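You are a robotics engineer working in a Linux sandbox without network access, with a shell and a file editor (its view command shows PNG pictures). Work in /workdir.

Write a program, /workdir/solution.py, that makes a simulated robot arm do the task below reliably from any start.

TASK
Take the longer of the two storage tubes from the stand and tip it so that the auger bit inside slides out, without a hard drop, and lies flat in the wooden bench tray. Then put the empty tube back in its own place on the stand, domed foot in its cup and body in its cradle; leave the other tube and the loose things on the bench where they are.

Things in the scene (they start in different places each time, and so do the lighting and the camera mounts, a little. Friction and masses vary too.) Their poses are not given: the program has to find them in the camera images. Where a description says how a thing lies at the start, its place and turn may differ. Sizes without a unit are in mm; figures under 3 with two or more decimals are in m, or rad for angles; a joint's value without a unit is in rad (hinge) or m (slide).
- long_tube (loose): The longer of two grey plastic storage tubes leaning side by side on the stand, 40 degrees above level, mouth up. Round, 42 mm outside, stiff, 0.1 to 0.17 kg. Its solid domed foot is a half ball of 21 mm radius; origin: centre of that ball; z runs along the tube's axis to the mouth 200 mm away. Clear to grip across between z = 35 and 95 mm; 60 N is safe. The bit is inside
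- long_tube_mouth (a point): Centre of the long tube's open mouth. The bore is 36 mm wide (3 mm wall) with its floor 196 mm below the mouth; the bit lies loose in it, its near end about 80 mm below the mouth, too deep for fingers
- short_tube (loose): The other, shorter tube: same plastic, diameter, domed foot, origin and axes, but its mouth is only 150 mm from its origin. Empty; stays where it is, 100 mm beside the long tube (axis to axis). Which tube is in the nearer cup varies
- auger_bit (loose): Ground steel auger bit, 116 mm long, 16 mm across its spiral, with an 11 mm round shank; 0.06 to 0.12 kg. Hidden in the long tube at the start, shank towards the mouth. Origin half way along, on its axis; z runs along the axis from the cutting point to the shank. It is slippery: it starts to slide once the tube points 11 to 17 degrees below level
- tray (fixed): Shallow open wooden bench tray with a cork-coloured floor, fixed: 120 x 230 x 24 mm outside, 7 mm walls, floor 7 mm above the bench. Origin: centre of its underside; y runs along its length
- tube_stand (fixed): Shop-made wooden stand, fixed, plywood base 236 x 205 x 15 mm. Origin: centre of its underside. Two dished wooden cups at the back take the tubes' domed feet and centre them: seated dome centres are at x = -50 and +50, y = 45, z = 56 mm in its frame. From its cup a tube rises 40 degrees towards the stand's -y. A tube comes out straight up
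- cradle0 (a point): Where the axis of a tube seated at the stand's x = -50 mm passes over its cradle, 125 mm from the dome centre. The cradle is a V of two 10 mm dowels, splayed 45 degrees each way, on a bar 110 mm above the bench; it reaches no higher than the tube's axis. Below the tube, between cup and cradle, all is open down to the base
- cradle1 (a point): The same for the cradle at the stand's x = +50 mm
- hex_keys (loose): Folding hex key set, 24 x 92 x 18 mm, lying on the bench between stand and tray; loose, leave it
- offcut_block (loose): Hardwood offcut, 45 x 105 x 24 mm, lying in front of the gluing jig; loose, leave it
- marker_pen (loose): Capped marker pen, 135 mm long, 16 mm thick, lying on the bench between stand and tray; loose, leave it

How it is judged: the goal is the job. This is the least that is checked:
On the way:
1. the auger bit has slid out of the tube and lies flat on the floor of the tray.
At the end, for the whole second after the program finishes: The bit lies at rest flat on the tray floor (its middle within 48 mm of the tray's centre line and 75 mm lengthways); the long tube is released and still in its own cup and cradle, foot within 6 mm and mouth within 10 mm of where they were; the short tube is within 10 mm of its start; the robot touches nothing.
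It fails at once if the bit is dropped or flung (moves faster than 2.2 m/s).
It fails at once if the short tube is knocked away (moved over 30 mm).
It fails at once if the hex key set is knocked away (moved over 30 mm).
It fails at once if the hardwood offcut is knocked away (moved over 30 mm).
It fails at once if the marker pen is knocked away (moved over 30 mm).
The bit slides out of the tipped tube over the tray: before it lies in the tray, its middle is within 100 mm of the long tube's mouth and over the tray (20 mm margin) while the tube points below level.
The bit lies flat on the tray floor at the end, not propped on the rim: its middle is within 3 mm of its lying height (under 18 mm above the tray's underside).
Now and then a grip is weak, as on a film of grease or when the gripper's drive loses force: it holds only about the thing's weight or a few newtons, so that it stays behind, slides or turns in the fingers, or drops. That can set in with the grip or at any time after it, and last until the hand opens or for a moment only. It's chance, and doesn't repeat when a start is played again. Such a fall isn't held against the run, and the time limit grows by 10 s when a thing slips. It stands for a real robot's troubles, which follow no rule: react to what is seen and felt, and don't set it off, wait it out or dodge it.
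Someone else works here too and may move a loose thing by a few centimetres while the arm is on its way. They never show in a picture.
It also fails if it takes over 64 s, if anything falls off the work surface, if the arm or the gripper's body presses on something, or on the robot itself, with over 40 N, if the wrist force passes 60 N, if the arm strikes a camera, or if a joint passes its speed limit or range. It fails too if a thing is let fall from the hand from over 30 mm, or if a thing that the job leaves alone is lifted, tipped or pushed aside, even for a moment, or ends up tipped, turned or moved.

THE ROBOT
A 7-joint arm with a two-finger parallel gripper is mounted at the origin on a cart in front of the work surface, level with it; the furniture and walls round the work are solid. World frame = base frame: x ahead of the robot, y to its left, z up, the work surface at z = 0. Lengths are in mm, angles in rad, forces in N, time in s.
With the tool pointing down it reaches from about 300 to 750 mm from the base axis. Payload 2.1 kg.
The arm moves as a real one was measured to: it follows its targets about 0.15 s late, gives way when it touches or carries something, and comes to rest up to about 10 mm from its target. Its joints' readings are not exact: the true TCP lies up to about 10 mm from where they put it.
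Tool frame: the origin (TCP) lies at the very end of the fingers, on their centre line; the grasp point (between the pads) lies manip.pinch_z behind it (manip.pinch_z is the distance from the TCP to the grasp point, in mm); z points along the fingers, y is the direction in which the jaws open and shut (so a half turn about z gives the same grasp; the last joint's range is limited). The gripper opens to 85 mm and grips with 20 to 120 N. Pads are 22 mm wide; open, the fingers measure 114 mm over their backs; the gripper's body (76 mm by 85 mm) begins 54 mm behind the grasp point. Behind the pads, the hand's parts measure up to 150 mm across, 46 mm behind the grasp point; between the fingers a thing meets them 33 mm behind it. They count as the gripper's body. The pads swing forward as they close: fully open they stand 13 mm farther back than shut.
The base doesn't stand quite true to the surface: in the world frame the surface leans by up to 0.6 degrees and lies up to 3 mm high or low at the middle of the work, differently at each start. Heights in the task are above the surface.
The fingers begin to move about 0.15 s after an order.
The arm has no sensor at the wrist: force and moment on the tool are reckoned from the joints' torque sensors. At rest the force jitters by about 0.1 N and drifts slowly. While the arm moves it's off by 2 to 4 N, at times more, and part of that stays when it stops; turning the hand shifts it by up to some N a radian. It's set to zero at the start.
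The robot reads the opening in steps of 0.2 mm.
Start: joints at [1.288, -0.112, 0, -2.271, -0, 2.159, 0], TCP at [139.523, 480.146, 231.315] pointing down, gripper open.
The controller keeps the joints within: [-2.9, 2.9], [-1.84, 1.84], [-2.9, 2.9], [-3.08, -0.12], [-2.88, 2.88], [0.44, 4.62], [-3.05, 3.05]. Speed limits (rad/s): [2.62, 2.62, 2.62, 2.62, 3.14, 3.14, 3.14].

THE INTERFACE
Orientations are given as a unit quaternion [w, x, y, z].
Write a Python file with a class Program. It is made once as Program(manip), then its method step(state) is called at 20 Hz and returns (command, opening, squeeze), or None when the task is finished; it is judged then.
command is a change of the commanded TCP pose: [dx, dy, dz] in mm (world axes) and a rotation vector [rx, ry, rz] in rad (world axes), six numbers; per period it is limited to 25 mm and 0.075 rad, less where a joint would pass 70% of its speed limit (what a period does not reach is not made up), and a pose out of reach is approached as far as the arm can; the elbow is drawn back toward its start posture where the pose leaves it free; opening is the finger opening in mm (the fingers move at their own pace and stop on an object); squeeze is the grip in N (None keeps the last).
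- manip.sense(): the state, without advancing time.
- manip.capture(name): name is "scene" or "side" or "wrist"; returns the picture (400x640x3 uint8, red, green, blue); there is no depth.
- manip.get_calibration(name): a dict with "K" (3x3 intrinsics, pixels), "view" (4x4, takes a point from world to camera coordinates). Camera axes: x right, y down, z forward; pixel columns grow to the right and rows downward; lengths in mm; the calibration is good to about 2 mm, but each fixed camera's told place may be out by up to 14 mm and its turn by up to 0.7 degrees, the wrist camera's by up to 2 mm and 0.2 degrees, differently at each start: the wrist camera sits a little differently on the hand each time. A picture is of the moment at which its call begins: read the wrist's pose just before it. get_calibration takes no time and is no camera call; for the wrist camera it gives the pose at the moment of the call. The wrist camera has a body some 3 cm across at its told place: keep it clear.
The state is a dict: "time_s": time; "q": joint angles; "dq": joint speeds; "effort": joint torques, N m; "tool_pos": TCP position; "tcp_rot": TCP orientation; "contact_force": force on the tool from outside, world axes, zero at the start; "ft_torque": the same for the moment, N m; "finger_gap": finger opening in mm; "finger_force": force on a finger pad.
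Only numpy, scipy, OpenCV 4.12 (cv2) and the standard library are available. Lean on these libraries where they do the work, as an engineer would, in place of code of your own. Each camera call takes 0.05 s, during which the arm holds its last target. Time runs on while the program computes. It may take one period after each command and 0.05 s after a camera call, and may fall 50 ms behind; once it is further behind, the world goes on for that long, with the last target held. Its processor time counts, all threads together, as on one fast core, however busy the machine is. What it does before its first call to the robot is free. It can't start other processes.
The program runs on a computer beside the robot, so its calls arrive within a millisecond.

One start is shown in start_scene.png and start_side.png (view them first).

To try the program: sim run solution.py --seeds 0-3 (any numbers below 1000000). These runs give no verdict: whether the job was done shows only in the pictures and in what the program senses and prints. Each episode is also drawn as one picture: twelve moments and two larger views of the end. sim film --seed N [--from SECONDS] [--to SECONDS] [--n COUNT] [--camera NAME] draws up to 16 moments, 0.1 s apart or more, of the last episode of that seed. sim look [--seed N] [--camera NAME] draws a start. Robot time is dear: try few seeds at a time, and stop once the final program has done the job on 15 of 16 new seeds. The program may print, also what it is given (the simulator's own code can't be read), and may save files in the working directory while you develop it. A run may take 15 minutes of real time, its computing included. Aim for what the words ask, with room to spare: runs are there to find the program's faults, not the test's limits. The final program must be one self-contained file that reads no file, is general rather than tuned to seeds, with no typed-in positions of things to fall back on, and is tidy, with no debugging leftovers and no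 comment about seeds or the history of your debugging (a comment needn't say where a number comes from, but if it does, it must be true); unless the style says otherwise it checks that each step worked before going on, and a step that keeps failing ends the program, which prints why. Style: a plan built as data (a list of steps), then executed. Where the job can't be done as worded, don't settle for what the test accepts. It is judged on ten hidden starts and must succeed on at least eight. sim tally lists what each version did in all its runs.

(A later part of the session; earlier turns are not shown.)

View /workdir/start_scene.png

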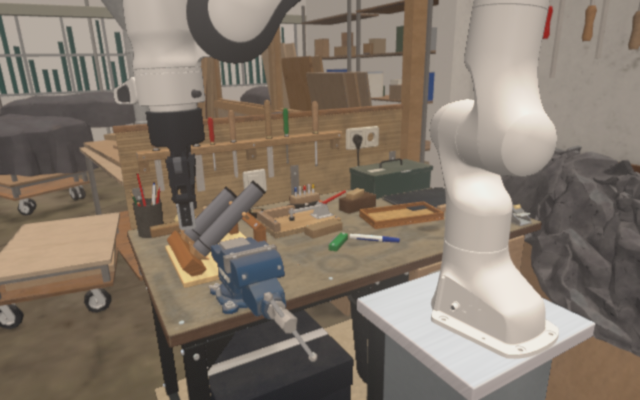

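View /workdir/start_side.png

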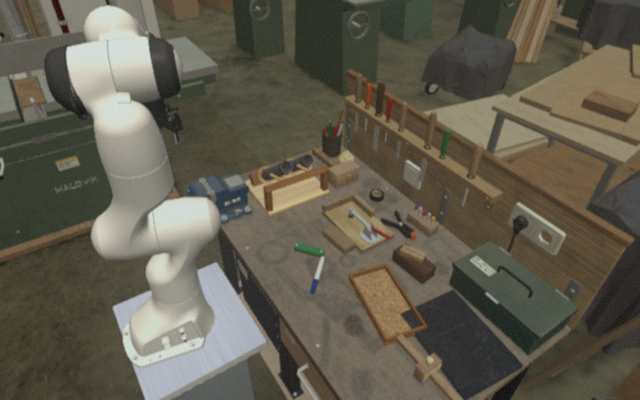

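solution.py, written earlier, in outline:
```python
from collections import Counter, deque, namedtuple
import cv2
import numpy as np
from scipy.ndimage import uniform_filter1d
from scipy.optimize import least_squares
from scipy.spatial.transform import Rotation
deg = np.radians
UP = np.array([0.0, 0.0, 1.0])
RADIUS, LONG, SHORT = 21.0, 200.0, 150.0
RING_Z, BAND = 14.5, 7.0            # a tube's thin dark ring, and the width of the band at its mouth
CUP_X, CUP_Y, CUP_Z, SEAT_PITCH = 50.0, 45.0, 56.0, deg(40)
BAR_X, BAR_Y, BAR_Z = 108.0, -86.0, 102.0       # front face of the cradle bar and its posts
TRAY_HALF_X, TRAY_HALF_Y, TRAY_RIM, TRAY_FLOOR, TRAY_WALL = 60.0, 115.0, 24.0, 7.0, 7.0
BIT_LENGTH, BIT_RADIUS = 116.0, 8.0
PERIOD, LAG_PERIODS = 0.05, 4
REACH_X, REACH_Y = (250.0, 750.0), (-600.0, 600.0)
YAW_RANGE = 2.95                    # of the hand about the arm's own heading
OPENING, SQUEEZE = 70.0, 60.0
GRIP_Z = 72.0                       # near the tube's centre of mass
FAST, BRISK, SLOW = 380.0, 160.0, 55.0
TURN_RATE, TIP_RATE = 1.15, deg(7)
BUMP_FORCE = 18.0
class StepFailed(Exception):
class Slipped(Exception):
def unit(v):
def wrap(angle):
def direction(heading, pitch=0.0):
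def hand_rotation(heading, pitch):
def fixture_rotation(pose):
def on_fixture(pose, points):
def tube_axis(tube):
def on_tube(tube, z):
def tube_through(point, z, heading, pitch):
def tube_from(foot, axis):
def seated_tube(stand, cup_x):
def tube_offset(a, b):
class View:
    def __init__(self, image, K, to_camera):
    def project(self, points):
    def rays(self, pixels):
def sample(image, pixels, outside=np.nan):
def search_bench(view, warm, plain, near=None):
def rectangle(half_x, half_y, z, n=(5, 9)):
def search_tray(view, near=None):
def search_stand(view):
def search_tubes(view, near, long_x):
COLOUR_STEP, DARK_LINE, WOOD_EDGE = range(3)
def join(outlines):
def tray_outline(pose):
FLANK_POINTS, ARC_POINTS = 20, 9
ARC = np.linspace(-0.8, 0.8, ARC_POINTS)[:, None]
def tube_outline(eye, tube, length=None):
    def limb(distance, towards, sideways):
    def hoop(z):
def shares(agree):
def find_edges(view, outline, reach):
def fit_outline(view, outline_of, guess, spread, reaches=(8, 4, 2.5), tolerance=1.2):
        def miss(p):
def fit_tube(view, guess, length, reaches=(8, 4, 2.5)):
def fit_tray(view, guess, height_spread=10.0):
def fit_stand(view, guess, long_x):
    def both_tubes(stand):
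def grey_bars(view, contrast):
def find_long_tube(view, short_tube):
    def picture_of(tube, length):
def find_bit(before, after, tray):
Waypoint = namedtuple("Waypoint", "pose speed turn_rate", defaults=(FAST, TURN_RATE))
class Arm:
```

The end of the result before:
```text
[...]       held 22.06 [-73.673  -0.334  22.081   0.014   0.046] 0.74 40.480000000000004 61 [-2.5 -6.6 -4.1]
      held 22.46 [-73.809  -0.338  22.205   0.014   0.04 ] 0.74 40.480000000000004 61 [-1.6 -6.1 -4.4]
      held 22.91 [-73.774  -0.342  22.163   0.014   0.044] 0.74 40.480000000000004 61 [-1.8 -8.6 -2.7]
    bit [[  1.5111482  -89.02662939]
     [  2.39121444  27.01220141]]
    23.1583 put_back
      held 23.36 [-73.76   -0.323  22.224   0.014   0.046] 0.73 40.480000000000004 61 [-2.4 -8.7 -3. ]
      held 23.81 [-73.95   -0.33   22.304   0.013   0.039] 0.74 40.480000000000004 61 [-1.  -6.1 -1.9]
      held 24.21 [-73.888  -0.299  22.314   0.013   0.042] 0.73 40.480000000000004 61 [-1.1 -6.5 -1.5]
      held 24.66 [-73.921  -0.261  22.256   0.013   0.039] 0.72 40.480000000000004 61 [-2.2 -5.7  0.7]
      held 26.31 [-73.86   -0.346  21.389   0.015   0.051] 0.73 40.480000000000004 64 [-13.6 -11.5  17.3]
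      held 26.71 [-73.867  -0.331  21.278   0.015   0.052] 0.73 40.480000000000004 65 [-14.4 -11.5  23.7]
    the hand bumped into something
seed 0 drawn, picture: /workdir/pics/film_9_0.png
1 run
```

View /workdir/pics/film_9_0.png

```bash
cd /workdir; cat > show.py <<'E'
import pickle,cv2,numpy as np,sys
S,L=pickle.load(open(f'd/r_{sys.argv[1]}.pkl','rb'))
ts=[float(x) for x in sys.argv[2:]]
a=[]
for t in ts:
    s=min(S,key=lambda s:abs(s[3]['time_s']-t));im=s[1][:,:,::-1].copy();cv2.putText(im,'%.2f'%s[3]['time_s'],(5,20),0,.6,(0,255,255),2);a.append(im)
while len(a)%3:a.append(a[0]*0)
cv2.imwrite('d/o.png',np.vstack([np.hstack(a[i:i+3]) for i in range(0,len(a),3)]))
E
cat > lg.py <<'E'
import pickle,numpy as np,sys
from solution import *
np.set_printoptions(precision=1,suppress=True,linewidth=200)
S,L=pickle.load(open(f'd/r_{sys.argv[1]}.pkl','rb'))
for st,g,b in L[::int(sys.argv[4])]:
    if float(sys.argv[2])<=st['time_s']<=float(sys.argv[3]):
        r=Rotation.from_quat(st['tcp_rot'],scalar_first=True)
        print('%.2f'%st['time_s'],g[:3],np.degrees(g[3:]),'e',st['tool_pos']-g[:3],np.degrees((r*hand_rotation(*g[3:]).inv()).as_rotvec()),'b',b[:3],np.degrees(b[3:]),'F',st['contact_force'],'%.1f %.0f'%(st['finger_gap'],st['finger_force']),st['q'] if len(sys.argv)>5 else '')
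E
python3 show.py 71c4 4.6 7.6 10 13 19.8 26.7; python3 lg.py 71c4 8.5 28 4 q
```

View /workdir/d/o.png

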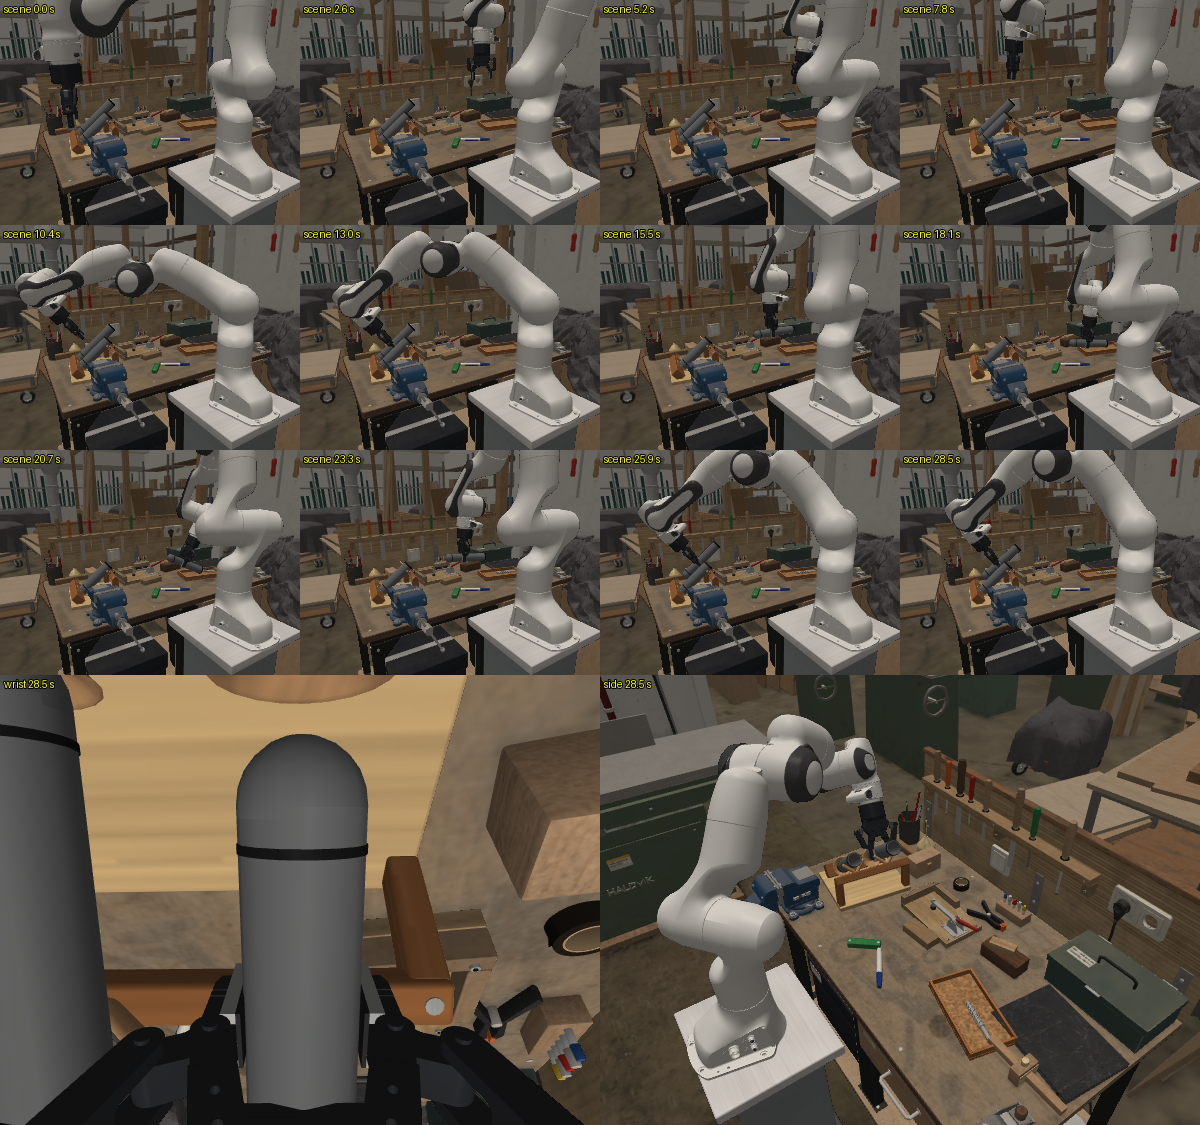

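```text
8.51 [544.6 325.4 182.8] [-99.   29.5] e [-36.3 -21.1  37.4] [17.2 -3.2  2.3] b [ 2.1  0.3 -0.1] [-0.1 -0.3 -0.1] F [-1.  -5.3  0.5] 70.1 0 [ 0.4  0.3  0.2 -1.8 -0.2  1.9  2.4]
8.71 [560.5 345.4 157. ] [-99.3  38.6] e [-37.6 -25.7  11.5] [13.8 -0.3  2.1] b [ 1.4  0.2 -0.1] [-0.  -0.2 -0.1] F [-0.7 -6.3  1.2] 70.1 0 [ 0.5  0.6  0.2 -1.5 -0.4  1.7  2.5]
8.91 [562.1 347.4 154.3] [-99.3  39.5] e [-32.2 -27.1 -26.3] [3.5 2.6 1.8] b [9.5 6.4 7.9] [-0.8 -1.  -0.6] F [-2.4 -8.3 -1.8] 70.1 0 [ 0.6  0.8  0.2 -1.2 -0.5  1.5  2.5]
9.11 [562.1 347.4 154.3] [-99.3  39.5] e [ -5.9 -10.5   3. ] [ 2.5 -0.   0.5] b [14.  14.  13.5] [-2.7 -1.3 -1.2] F [-0.6 -6.8  4.3] 70.1 0 [ 0.7  0.9  0.1 -0.9 -0.5  1.3  2.5]
9.31 [562.1 347.4 154.3] [-99.3  39.5] e [ -2.1 -18.5 -10.7] [-1.1  1.3 -1.1] b [14. 14. 14.] [-2.6 -2.2 -0.8] F [-2.5 -8.6 -4.8] 69.9 0 [ 0.7  1.1  0.  -0.7 -0.5  1.2  2.5]
9.51 [562.1 347.4 154.3] [-99.3  39.5] e [ 8.2  3.3 13.5] [ 1.7 -1.9 -0.2] b [ 9.  13.5 10.6] [-2.9 -1.4 -0.4] F [-1.4 -6.9  1.7] 69.9 0 [ 0.7  1.1  0.  -0.6 -0.4  1.2  2.4]
9.71 [562.1 347.4 154.3] [-99.3  39.5] e [ 4.1  4.  14.8] [ 1.5 -1.4  0. ] b [ 5.2 10.  -0.4] [-2.9 -0.2 -0.4] F [-1.9 -7.8  2.1] 69.9 0 [ 0.7  1.1  0.  -0.6 -0.4  1.2  2.4]
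9.91 [562.1 347.4 154.3] [-99.3  39.5] e [-2.7 -3.3  0.5] [ 0.   0.3 -0.1] b [ 5.6 10.5 -3.9] [-2.9 -0.1 -0.4] F [-1.8 -7.3  3.9] 69.9 0 [ 0.7  1.1  0.  -0.7 -0.4  1.2  2.4]
10.11 [561.7 346.1 152.7] [-99.3  39.5] e [-2.8 -4.2 -1. ] [ 0.1  0.6 -0.6] b [ 7.5 13.4 -2.6] [-2.9 -0.4 -0.2] F [-2.4 -6.4  3.3] 69.9 0 [ 0.7  1.1 -0.  -0.7 -0.4  1.2  2.4]
10.36 [558.  333.  135.6] [-99.7  38.9] e [ 1.6 11.7 16.3] [-0.3  0.2 -0.1] b [ 7.6 12.6 -1.9] [-2.6 -0.4  0. ] F [-2.1 -7.9  4.5] 69.9 0 [ 0.7  1.1 -0.  -0.7 -0.4  1.2  2.4]
10.56 [554.  317.8 116. ] [-100.1   38.3] e [11.6 21.3 17. ] [-0.4 -0.1  1.3] b [ 5.   8.3 -1.3] [-1.7 -0.3  0. ] F [-1.3 -5.5  2.6] 69.9 0 [ 0.7  1.  -0.  -0.8 -0.4  1.3  2.4]
10.76 [552.5 310.3 106.3] [-100.1   38.2] e [11.1  7.   7.2] [0.1 0.4 0.9] b [ 1.4  6.8 -0.3] [-1.5 -0.3 -0.3] F [-2.9 -7.   2. ] 69.9 0 [ 0.7  1.  -0.1 -1.  -0.4  1.4  2.5]
10.96 [551.3 303.8  97.9] [-100.1   38.2] e [ 1.7  1.5 10.4] [0.7 0.8 0.4] b [-0.3  8.6 -0.4] [-1.8 -0.6 -0.5] F [-0.8 -6.2  0.8] 69.9 0 [ 0.7  0.9 -0.1 -1.2 -0.4  1.5  2.5]
11.16 [550.8 300.6  93.8] [-100.1   38.2] e [-4.9 -1.   6.3] [0.9 0.8 0.2] b [ 1.2 10.3 -1.4] [-2.1 -0.9 -0.6] F [-2.7 -6.7  0.2] 69.9 0 [ 0.7  0.8 -0.1 -1.2 -0.4  1.6  2.5]
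11.36 [550.7 300.5  93.7] [-100.1   38.2] e [-5.6 -4.3 -0.3] [0.7 0.4 0.1] b [ 4.2 12.6 -1.5] [-2.5 -1.2 -0.7] F [-3.7 -6.8  0.5] 69.9 0 [ 0.7  0.8 -0.1 -1.3 -0.4  1.6  2.5]
11.56 [550.7 300.5  93.7] [-100.1   38.2] e [-5.  -3.6  0.6] [0.5 0.  0.2] b [ 7.5 14.  -1.6] [-2.9 -1.3 -0.8] F [-2.5 -6.2  1. ] 69.9 0 [ 0.7  0.8 -0.1 -1.3 -0.4  1.6  2.5]
11.76 [550.7 300.5  93.7] [-100.1   38.2] e [-3.3 -2.9  2.9] [ 0.5 -0.4  0.1] b [10.1 14.  -2.9] [-2.9 -1.2 -0.9] F [-1.9 -7.4  2.2] 69.9 0 [ 0.8  0.8 -0.1 -1.3 -0.3  1.6  2.5]
11.96 [550.7 300.5  93.7] [-100.1   38.2] e [-1.5 -4.   3.6] [ 0.6 -0.5 -0.3] b [11.4 14.  -5.2] [-2.9 -0.8 -0.8] F [ 0.2 -6.6  0.9] 69.9 0 [ 0.8  0.8 -0.1 -1.2 -0.3  1.6  2.5]
12.16 [550.7 300.5  93.7] [-100.1   38.2] e [-0.4 -3.9  0.5] [ 0.7 -0.5 -0.6] b [11.9 14.  -6.4] [-2.9 -0.5 -0.5] F [-1.  -6.9  1.6] 69.9 0 [ 0.8  0.9 -0.1 -1.2 -0.3  1.6  2.5]
12.36 [550.7 300.5  93.7] [-100.1   38.2] e [ 0.5 -3.2 -1.8] [ 0.7 -0.5 -0.6] b [11.8 14.  -5.6] [-2.9 -0.2 -0.1] F [-2.8 -5.6  2.6] 69.9 0 [ 0.8  0.9 -0.1 -1.2 -0.3  1.6  2.5]
12.56 [550.7 300.5  93.7] [-100.1   38.2] e [ 1.2 -2.3 -1.2] [ 0.8 -0.5 -0.4] b [11.5 14.  -5. ] [-2.9 -0.   0. ] F [-1.7 -5.9  2. ] 69.9 0 [ 0.8  0.9 -0.1 -1.2 -0.3  1.6  2.5]
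12.76 [550.7 300.5  93.7] [-100.1   38.2] e [ 1.4 -2.  -0.6] [ 0.8 -0.3 -0.2] b [11.5 14.  -5. ] [-2.9 -0.   0. ] F [-1.3 -5.7  2. ] 57.0 0 [ 0.8  0.9 -0.1 -1.2 -0.3  1.6  2.5]
12.96 [550.7 300.5  93.7] [-100.1   38.2] e [-0.1 -1.9 -0.5] [ 0.8 -0.1 -0.2] b [11.5 14.  -5. ] [-2.9 -0.   0. ] F [-3.1 -8.1  2.5] 40.5 60 [ 0.8  0.9 -0.1 -1.2 -0.3  1.6  2.5]
13.26 [550.1 298.2  96.2] [-100.3   37.6] e [ 0.3  0.3 -3.1] [ 0.2  0.1 -0.1] b [11.6 14.  -4.9] [-2.9 -0.   0.1] F [-2.2 -7.5  1.7] 40.5 60 [ 0.8  0.9 -0.1 -1.2 -0.3  1.6  2.5]
13.46 [548.2 290.1 112.5] [-100.9   35.9] e [  2.2   8.  -19.3] [-1.3  0.5  0.3] b [10.5 12.6 -4.1] [-2.6 -0.   0.2] F [-5.1 -5.1  1.2] 40.5 60 [ 0.8  0.9 -0.1 -1.2 -0.3  1.6  2.5]
13.71 [547.6 287.1 141.6] [-101.    31.5] e [  6.7   5.1 -36.6] [-5.   0.8 -0.2] b [ 6.9  8.3 -2.7] [-1.7 -0.   0.1] F [-0.9 -6.8 -3.4] 40.5 60 [ 0.8  0.8 -0.2 -1.2 -0.3  1.6  2.5]
13.96 [546.9 283.4 176.1] [-101.   17.] e [ 13.3   0.3 -27.1] [-12.8   2.1  -0.3] b [ 4.5  5.4 -1.8] [-1.1 -0.   0.1] F [-2.6 -5.1  0.4] 40.5 61 [ 0.7  0.7 -0.2 -1.4 -0.3  1.7  2.4]
14.16 [539.7 243.4 182.7] [-101.    11.7] e [20.2 29.2 -6.3] [-8.1  1.8 -0.4] b [ 3.   3.6 -1.2] [-0.7 -0.   0.1] F [-1.6 -5.1 -0.7] 40.5 61 [ 0.7  0.5 -0.2 -1.6 -0.2  1.8  2.4]
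14.41 [527.4 174.5 180.5] [-101.     8.6] e [17.  36.7  5.4] [-2.9  2.1 -0.9] b [ 1.9  2.3 -0.8] [-0.5 -0.   0. ] F [-0.4 -8.9 -1.6] 40.5 61 [ 0.6  0.3 -0.2 -1.9 -0.1  2.   2.3]
14.61 [517.7 119.9 176.5] [-101.     6.3] e [10.1 36.1  0.1] [-2.4  2.5 -0.6] b [ 1.3  1.5 -0.5] [-0.3 -0.   0. ] F [-0.8 -7.4 -2.6] 40.5 61 [ 0.5  0.2 -0.2 -2.  -0.1  2.1  2.2]
14.86 [507.   55.4 153.8] [-101.8    4.5] e [ 5.2 32.6 19. ] [-0.6  2.3 -0. ] b [ 0.8  1.  -0.3] [-0.2 -0.   0. ] F [-2.1 -6.3 -0.4] 40.5 61 [ 0.4  0.1 -0.2 -2.2 -0.1  2.2  2. ]
15.06 [498.7   4.8 131.3] [-102.5    3.4] e [-0.8 28.9 20.1] [0.2 2.4 0.3] b [ 0.5  0.7 -0.2] [-0.1 -0.   0. ] F [-2.8 -8.4 -3. ] 40.5 61 [ 0.4  0.  -0.3 -2.3 -0.1  2.3  1.9]
15.31 [488.4 -58.4 103.1] [-103.4    2. ] e [-4.2 35.4 22.7] [0.8 2.1 0.5] b [ 0.4  0.4 -0.1] [-0.1 -0.   0. ] F [-0.8 -6.8 -2.8] 40.5 61 [ 0.3  0.  -0.3 -2.4 -0.   2.4  1.8]
15.51 [ 478.1 -121.7   75. ] [-104.3    0.6] e [-6.4 46.3 31.3] [1.2 1.8 0.6] b [ 0.2  0.3 -0.1] [-0.1 -0.   0. ] F [-1.8 -7.8 -3.9] 40.5 61 [ 0.2  0.1 -0.3 -2.4  0.   2.4  1.6]
15.76 [ 471.9 -159.9   55.1] [-104.9   -1.1] e [-11.5  29.   25.5] [1.3 1.5 0.4] b [ 0.2  0.2 -0.1] [-0. -0.  0.] F [-1.1 -4.3 -4.3] 40.5 61 [ 0.1  0.1 -0.4 -2.4  0.1  2.5  1.4]
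16.01 [ 471.3 -164.5   39.5] [-105.    -5.1] e [-22.5 -15.7  15. ] [-0.3  2.  -0.2] b [2.4 2.2 0. ] [-0.4 -0.1  0. ] F [-3.5 -9.  -2.8] 40.5 61 [-0.   0.2 -0.4 -2.4  0.3  2.5  1.2]
16.21 [ 471.5 -163.7   32.3] [-105.    -7.3] e [-17.2 -11.   10.6] [0.5 1.6 0.2] b [ 7.8  5.9 -0.7] [-1.2 -0.4  0. ] F [-2.7 -7.6 -3.3] 40.5 61 [-0.1  0.2 -0.3 -2.4  0.4  2.5  1.1]
16.46 [ 471.5 -163.6   31.8] [-105.    -7.4] e [-8.1 -2.9  1.8] [1.7 0.6 0.5] b [13.2  8.2 -1.9] [-2.2 -0.8 -0.2] F [-1.  -7.5 -4.2] 40.5 61 [-0.1  0.3 -0.2 -2.4  0.4  2.6  1.1]
16.66 [ 471.5 -163.6   31.8] [-105.    -7.4] e [-2.7 -0.8  1.2] [ 1.5 -0.   0.9] b [14.   9.1 -2.5] [-2.9 -1.  -0.6] F [-3.1 -6.6 -4.4] 40.5 61 [-0.2  0.3 -0.2 -2.4  0.4  2.6  1.1]
16.86 [ 471.5 -163.6   31.8] [-105.    -7.4] e [1.1 1.  1.3] [ 1.3 -0.6  0.9] b [13.7  8.8 -3.4] [-2.9 -0.7 -1.3] F [-2.  -6.9 -4.5] 40.5 61 [-0.2  0.3 -0.2 -2.4  0.4  2.6  1.1]
17.06 [ 471.5 -163.6   31.8] [-105.    -7.4] e [0.9 0.8 0.1] [ 1.4 -0.5  0.2] b [13.   8.2 -3.8] [-2.9 -0.3 -1.6] F [-1.6 -7.6 -3.1] 40.5 61 [-0.2  0.3 -0.2 -2.4  0.4  2.6  1.1]
17.26 [ 471.5 -163.6   31.8] [-105.    -7.4] e [ 0.3  0.5 -0.4] [ 1.6 -0.4 -0.3] b [12.7  7.9 -3.6] [-2.9 -0.  -1.5] F [-2.3 -8.  -3.7] 40.5 61 [-0.2  0.3 -0.2 -2.4  0.4  2.6  1.1]
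17.46 [ 471.5 -163.6   31.8] [-105.    -7.4] e [-0.4  0.2 -0.9] [ 1.5 -0.2 -0.3] b [12.8  7.7 -3.1] [-2.9  0.1 -1.3] F [-2.6 -9.6 -4. ] 40.5 61 [-0.2  0.3 -0.2 -2.4  0.4  2.6  1.1]
17.66 [ 471.5 -163.6   31.8] [-105.    -7.6] e [-0.6 -0.2 -1. ] [ 1.2  0.  -0.2] b [13.1  7.7 -2.6] [-2.9  0.2 -1.1] F [-3.6 -9.9 -5.8] 40.5 61 [-0.2  0.3 -0.1 -2.4  0.4  2.6  1.1]
17.91 [ 471.6 -163.3   31.7] [-105.    -9.5] e [ 0.1 -0.8 -0.5] [-0.6  0.5 -0.1] b [13.1  7.8 -2.3] [-2.9  0.2 -1.1] F [-3.2 -7.6 -5.4] 40.5 61 [-0.2  0.3 -0.1 -2.4  0.4  2.6  1.2]
18.11 [ 471.7 -163.2   33.3] [-105.   -12.2] e [-0.5 -4.  -2.1] [-2.8  1.  -0.6] b [13.1  8.7 -2.1] [-2.8  0.1 -0.9] F [-1.6 -6.8 -3.5] 40.5 61 [-0.3  0.3 -0.1 -2.4  0.4  2.6  1.1]
18.36 [ 471.6 -163.4   36.2] [-105.   -13.6] e [-0.4 -6.9 -4.1] [-2.7  0.4 -0.7] b [13.4 11.4 -1.8] [-2.5  0.1 -0.6] F [-2.6 -9.2 -4.6] 40.5 61 [-0.3  0.3 -0.1 -2.4  0.4  2.6  1.1]
18.56 [ 471.6 -163.7   39.8] [-105.   -15.4] e [ 0.8 -4.1 -5.7] [-2.7  0.5 -0.5] b [13.3 13.7 -1.1] [-2.   0.1 -0.4] F [-2.3 -7.8 -3.2] 40.5 61 [-0.4  0.3 -0.  -2.4  0.4  2.6  1.1]
18.81 [ 471.5 -164.    42.7] [-105.   -16.8] e [ 1.1 -2.2 -5.7] [-2.   0.5 -0.2] b [12.9 14.  -0.3] [-1.8  0.1 -0.3] F [-2.2 -6.6 -5.1] 40.5 61 [-0.4  0.3 -0.  -2.3  0.5  2.5  1. ]
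19.06 [ 471.5 -164.3   46.4] [-105.   -18.5] e [ 0.9 -2.7 -5.9] [-1.8  0.6 -0.1] b [12.5 14.   0.8] [-1.7  0.  -0.2] F [-0.3 -8.7 -5.3] 40.5 61 [-0.4  0.3  0.  -2.3  0.5  2.5  1. ]
19.26 [ 471.4 -164.6   49.3] [-105.   -19.9] e [ 0.9 -2.6 -6. ] [-1.7  0.6 -0. ] b [12.2 14.   1.9] [-1.6 -0.  -0.2] F [-1.5 -6.2 -5.1] 40.5 61 [-0.5  0.3  0.  -2.3  0.5  2.5  1. ]
19.51 [ 471.3 -164.9   52.9] [-105.   -21.7] e [ 0.9 -2.9 -5.8] [-1.5  0.6  0. ] b [11.8 14.   3. ] [-1.5 -0.1 -0.2] F [-1.5 -6.6 -5.2] 40.5 61 [-0.5  0.3  0.  -2.3  0.5  2.4  0.9]
19.71 [ 471.3 -165.1   55.8] [-105.   -23.1] e [ 0.8 -2.7 -5.8] [-1.5  0.6  0.1] b [11.5 14.   4.1] [-1.5 -0.2 -0.2] F [-1.7 -6.5 -3.5] 40.5 61 [-0.5  0.3  0.  -2.3  0.6  2.4  0.9]
19.96 [ 471.3 -165.1   59.4] [-105.   -24.8] e [ 0.7 -3.3 -5.1] [-1.4  0.6  0.1] b [11.2 14.   5. ] [-1.5 -0.3 -0.2] F [-2.5 -6.4 -4. ] 40.5 61 [-0.5  0.3  0.  -2.3  0.6  2.4  0.9]
20.16 [ 472.8 -159.4   61.8] [-105.  -26.] e [-0.6 -8.6 -4.3] [-1.2  0.5  0.1] b [10.9 14.   5.7] [-1.5 -0.4 -0.3] F [-1.6 -6.4 -4.6] 40.5 61 [-0.6  0.3  0.1 -2.3  0.6  2.4  0.9]
20.41 [ 476.1 -146.5   64.3] [-105.   -27.3] e [ -1.5 -13.4  -3.1] [-0.8  0.4  0.1] b [10.5 14.   6.2] [-1.6 -0.4 -0.3] F [-1.9 -7.8 -5.2] 40.5 61 [-0.6  0.3  0.1 -2.3  0.6  2.3  0.9]
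20.61 [ 478.7 -136.    66.3] [-105.   -28.3] e [  0.4 -12.7  -2.5] [-0.7  0.3  0.2] b [ 9.5 14.   6.4] [-1.7 -0.4 -0.4] F [-1.5 -6.4 -5. ] 40.5 61 [-0.6  0.3  0.1 -2.3  0.6  2.3  0.9]
20.86 [ 482.  -122.9   68.8] [-105.   -29.5] e [  0.2 -13.4  -2.7] [-0.8  0.3  0.2] b [ 8.1 14.   6.5] [-1.8 -0.4 -0.5] F [-2.4 -8.2 -4.1] 40.5 61 [-0.6  0.3  0.1 -2.3  0.7  2.3  0.8]
21.06 [ 484.7 -112.4   70.8] [-105.   -30.5] e [ -1.  -13.   -2.5] [-0.8  0.3  0.1] b [ 7.2 14.   6.7] [-1.9 -0.5 -0.5] F [-3.1 -7.7 -5.1] 40.5 61 [-0.6  0.3  0.1 -2.3  0.7  2.3  0.8]
21.31 [488.  -99.3  73.3] [-105.   -31.7] e [ -2.2 -13.6  -1.6] [-1.   0.2  0.1] b [ 6.7 14.   6.6] [-2.  -0.4 -0.6] F [-3.9 -5.5 -4.4] 40.5 61 [-0.6  0.3  0.1 -2.3  0.7  2.3  0.8]
21.51 [490.4 -89.8  77.3] [-105.   -32.6] e [ -2.6 -12.3  -3.5] [-0.8  0.2  0. ] b [ 6.6 14.   6.3] [-2.  -0.4 -0.6] F [-1.9 -5.6 -5.6] 40.5 61 [-0.6  0.3  0.1 -2.3  0.7  2.3  0.8]
21.76 [492.9 -80.1  86.6] [-105.   -33.5] e [ -1.9 -11.2  -8.4] [-0.7  0.1  0.1] b [ 6.6 14.   6.1] [-2.  -0.4 -0.6] F [-0.8 -5.1 -4.7] 40.5 61 [-0.6  0.2  0.2 -2.3  0.7  2.3  0.8]
21.96 [494.7 -72.7  94. ] [-105.   -34.1] e [ -1.4 -11.2  -7.7] [-0.5 -0.2  0.3] b [ 6.4 14.   6.2] [-2.1 -0.3 -0.7] F [-3.  -5.8 -5.7] 40.5 61 [-0.6  0.2  0.2 -2.3  0.8  2.3  0.8]
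22.21 [495.6 -69.2  97.4] [-105.   -34.4] e [-0.6 -6.4 -1.5] [-0.2 -0.7  0.6] b [ 6.2 14.   5.7] [-2.1 -0.  -0.9] F [-2.  -6.  -5.5] 40.5 61 [-0.6  0.2  0.2 -2.3  0.8  2.3  0.8]
22.41 [496.2 -66.8  97.9] [-105.   -32.2] e [-1.4 -6.4  0.2] [ 2.1 -1.3  0.7] b [ 6.4 14.   5.3] [-2.2  0.3 -1.2] F [-1.4 -5.8 -4.5] 40.5 61 [-0.6  0.2  0.2 -2.3  0.8  2.3  0.8]
22.66 [499.9 -51.2 101. ] [-105.  -18.] e [ -3.2 -13.9  -0.7] [15.2 -3.9  0.4] b [4.2 9.2 3.5] [-1.4  0.2 -0.8] F [-3.1 -9.9 -5.5] 40.5 61 [-0.5  0.2  0.2 -2.3  0.8  2.3  0.9]
22.86 [503.1 -38.1 103.5] [-105.   -6.] e [-2.7 -9.5 -0.7] [17.1 -2.8  1.1] b [2.8 6.  2.3] [-0.9  0.1 -0.5] F [-1.5 -7.  -4.1] 40.5 61 [-0.4  0.1  0.2 -2.3  0.6  2.4  1.1]
23.11 [504.  -34.2 104.3] [-105.    -2.4] e [-5.   4.9  3.4] [ 7.6 -0.1  1.4] b [2.4 3.5 1.3] [-1.1  0.  -0.5] F [-2.3 -7.3 -2.3] 40.5 61 [-0.3  0.1  0.2 -2.4  0.2  2.5  1.5]
23.36 [507.1   3.1 123.4] [-103.9   -0.3] e [-10.8 -41.  -17.5] [ 5.6  0.3 -0.4] b [3.  2.3 0.6] [-1.7 -0.1 -0.6] F [-2.4 -8.7 -3. ] 40.5 61 [-0.3  0.1  0.2 -2.4  0.1  2.5  1.6]
23.61 [511.2  52.9 148.8] [-102.6    2.5] e [ -6.8 -60.6 -32.3] [ 6.1 -0.9 -0.9] b [2.  1.5 0.4] [-1.1 -0.1 -0.4] F [ -3.9 -11.   -4.8] 40.5 61 [-0.2  0.1  0.2 -2.4  0.1  2.5  1.7]
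23.81 [517.6 116.2 175.4] [-101.1    5.9] e [ -7.2 -61.3 -28.5] [ 7.4 -1.8 -0.3] b [1.3 1.  0.2] [-0.7 -0.  -0.3] F [-1.  -6.1 -1.9] 40.5 61 [-0.1  0.   0.2 -2.3  0.   2.4  1.9]
24.06 [526.7 170.6 180.3] [-101.     8.5] e [-16.8 -63.2  -4.3] [ 7.1 -1.8  0.9] b [0.9 0.7 0.2] [-0.5 -0.  -0.2] F [ -2.4 -10.9  -3.7] 40.5 61 [-0.1  0.   0.3 -2.3 -0.   2.3  2. ]
24.31 [539.  239.5 182.6] [-101.    11.5] e [-25.7 -58.8   5.9] [ 7.4 -2.1  1.7] b [0.6 0.4 0.1] [-0.3 -0.  -0.1] F [-2.  -6.7 -0.1] 40.5 61 [ 0.   0.1  0.3 -2.1 -0.1  2.2  2.2]
24.51 [546.6 281.9 176.9] [-101.   16.] e [-23.6 -53.9  10. ] [10.  -2.2  1.7] b [0.4 0.3 0.1] [-0.2 -0.  -0.1] F [-1.1 -6.4 -1.3] 40.5 61 [ 0.1  0.2  0.3 -2.  -0.2  2.1  2.3]
24.76 [547.6 287.1 141.8] [-101.    29.3] e [-19.9  -6.3  34.1] [17.3 -2.6  1.7] b [0.2 0.2 0. ] [-0.1 -0.  -0. ] F [-2.6 -4.7 -1.1] 40.5 61 [ 0.3  0.4  0.3 -1.8 -0.3  2.   2.4]
24.96 [547.4 286.1 124.8] [-101.    35.5] e [-18.5  -9.6  19.7] [14.3 -1.   1.2] b [0.2 0.1 0. ] [-0.1 -0.  -0. ] F [-1.4 -8.5 -0.4] 40.5 61 [ 0.4  0.5  0.3 -1.7 -0.4  1.8  2.5]
25.16 [547.4 286.1 124. ] [-101.    35.8] e [-13.5  -9.4   4.9] [6.7 0.3 1.3] b [ 5.8  4.1 -1. ] [-2.9 -0.1 -0.6] F [-2.3 -6.5  7.4] 40.5 64 [ 0.5  0.6  0.2 -1.5 -0.4  1.7  2.5]
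25.36 [547.4 286.1 124. ] [-101.    35.8] e [-13.4 -10.1   4.7] [3.1 1.1 0.4] b [14.  10.4 -4.1] [-2.9 -0.6 -1.1] F [-8.3 -8.1  6.6] 40.5 63 [ 0.5  0.7  0.2 -1.4 -0.4  1.6  2.5]
25.56 [547.4 286.1 124. ] [-101.    35.8] e [-13.2 -10.5   4.5] [ 0.6  1.5 -0.3] b [14. 14. -7.] [-2.9 -1.5 -1. ] F [-14.3 -11.7  10.1] 40.5 64 [ 0.6  0.7  0.1 -1.4 -0.4  1.6  2.5]
25.76 [547.4 286.1 124. ] [-101.    35.8] e [-13.3 -10.7   4.7] [-0.5  1.2 -0.5] b [14.  14.  -9.9] [-2.7 -2.4 -0.7] F [-12.2 -11.2  10.8] 40.5 64 [ 0.6  0.7  0.1 -1.4 -0.4  1.6  2.6]
25.96 [547.4 286.1 124. ] [-101.    35.8] e [-13.2 -10.8   4.8] [-1.1  0.8 -0.6] b [ 14.  14. -13.] [-2.1 -2.9 -0.4] F [-11.6 -11.3  11.5] 40.5 64 [ 0.6  0.7  0.1 -1.4 -0.4  1.6  2.6]
26.16 [547.4 286.1 124. ] [-101.    35.8] e [-13.2 -10.8   4.7] [-1.3  0.5 -0.7] b [ 14.  14. -14.] [-1.3 -2.9  0. ] F [-12.6 -11.3  16.9] 40.5 64 [ 0.6  0.7  0.  -1.4 -0.4  1.6  2.6]
26.41 [547.5 286.5 122.2] [-101.    35.8] e [-13.2 -11.2   6.5] [-1.1  0.2 -1.1] b [ 14.  14. -14.] [-0.7 -2.9  0.5] F [-14.6 -11.7  16.9] 40.5 64 [ 0.6  0.7  0.  -1.4 -0.4  1.6  2.6]
26.61 [547.8 288.4 113.2] [-101.    35.8] e [-13.5 -13.   15.4] [-0.7  0.1 -1. ] b [ 14.  14. -14.] [-0.4 -2.9  0.9] F [-14.4 -12.2  20.1] 40.5 65 [ 0.6  0.7  0.  -1.4 -0.4  1.6  2.6]
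26.86 [548.4 291.2 101.1] [-101.    35.8] e [-14.1 -15.5  27.1] [-0.8  0.  -0.3] b [ 14.  14. -14.] [-0.1 -2.9  1.1] F [-14.  -12.5  28.4] 40.5 66 [ 0.7  0.7 -0.  -1.4 -0.4  1.6  2.5]
27.06 [541.9 284.2 115.5] [-101.1   34.3] e [  8.9   3.3 -15.7] [ 1.1 -2.   1.3] b [0. 0. 0.] [0. 0. 0.] F [-0.2 -0.1  8.1] 40.5 60 [ 0.7  0.7 -0.  -1.4 -0.4  1.7  2.5]
```

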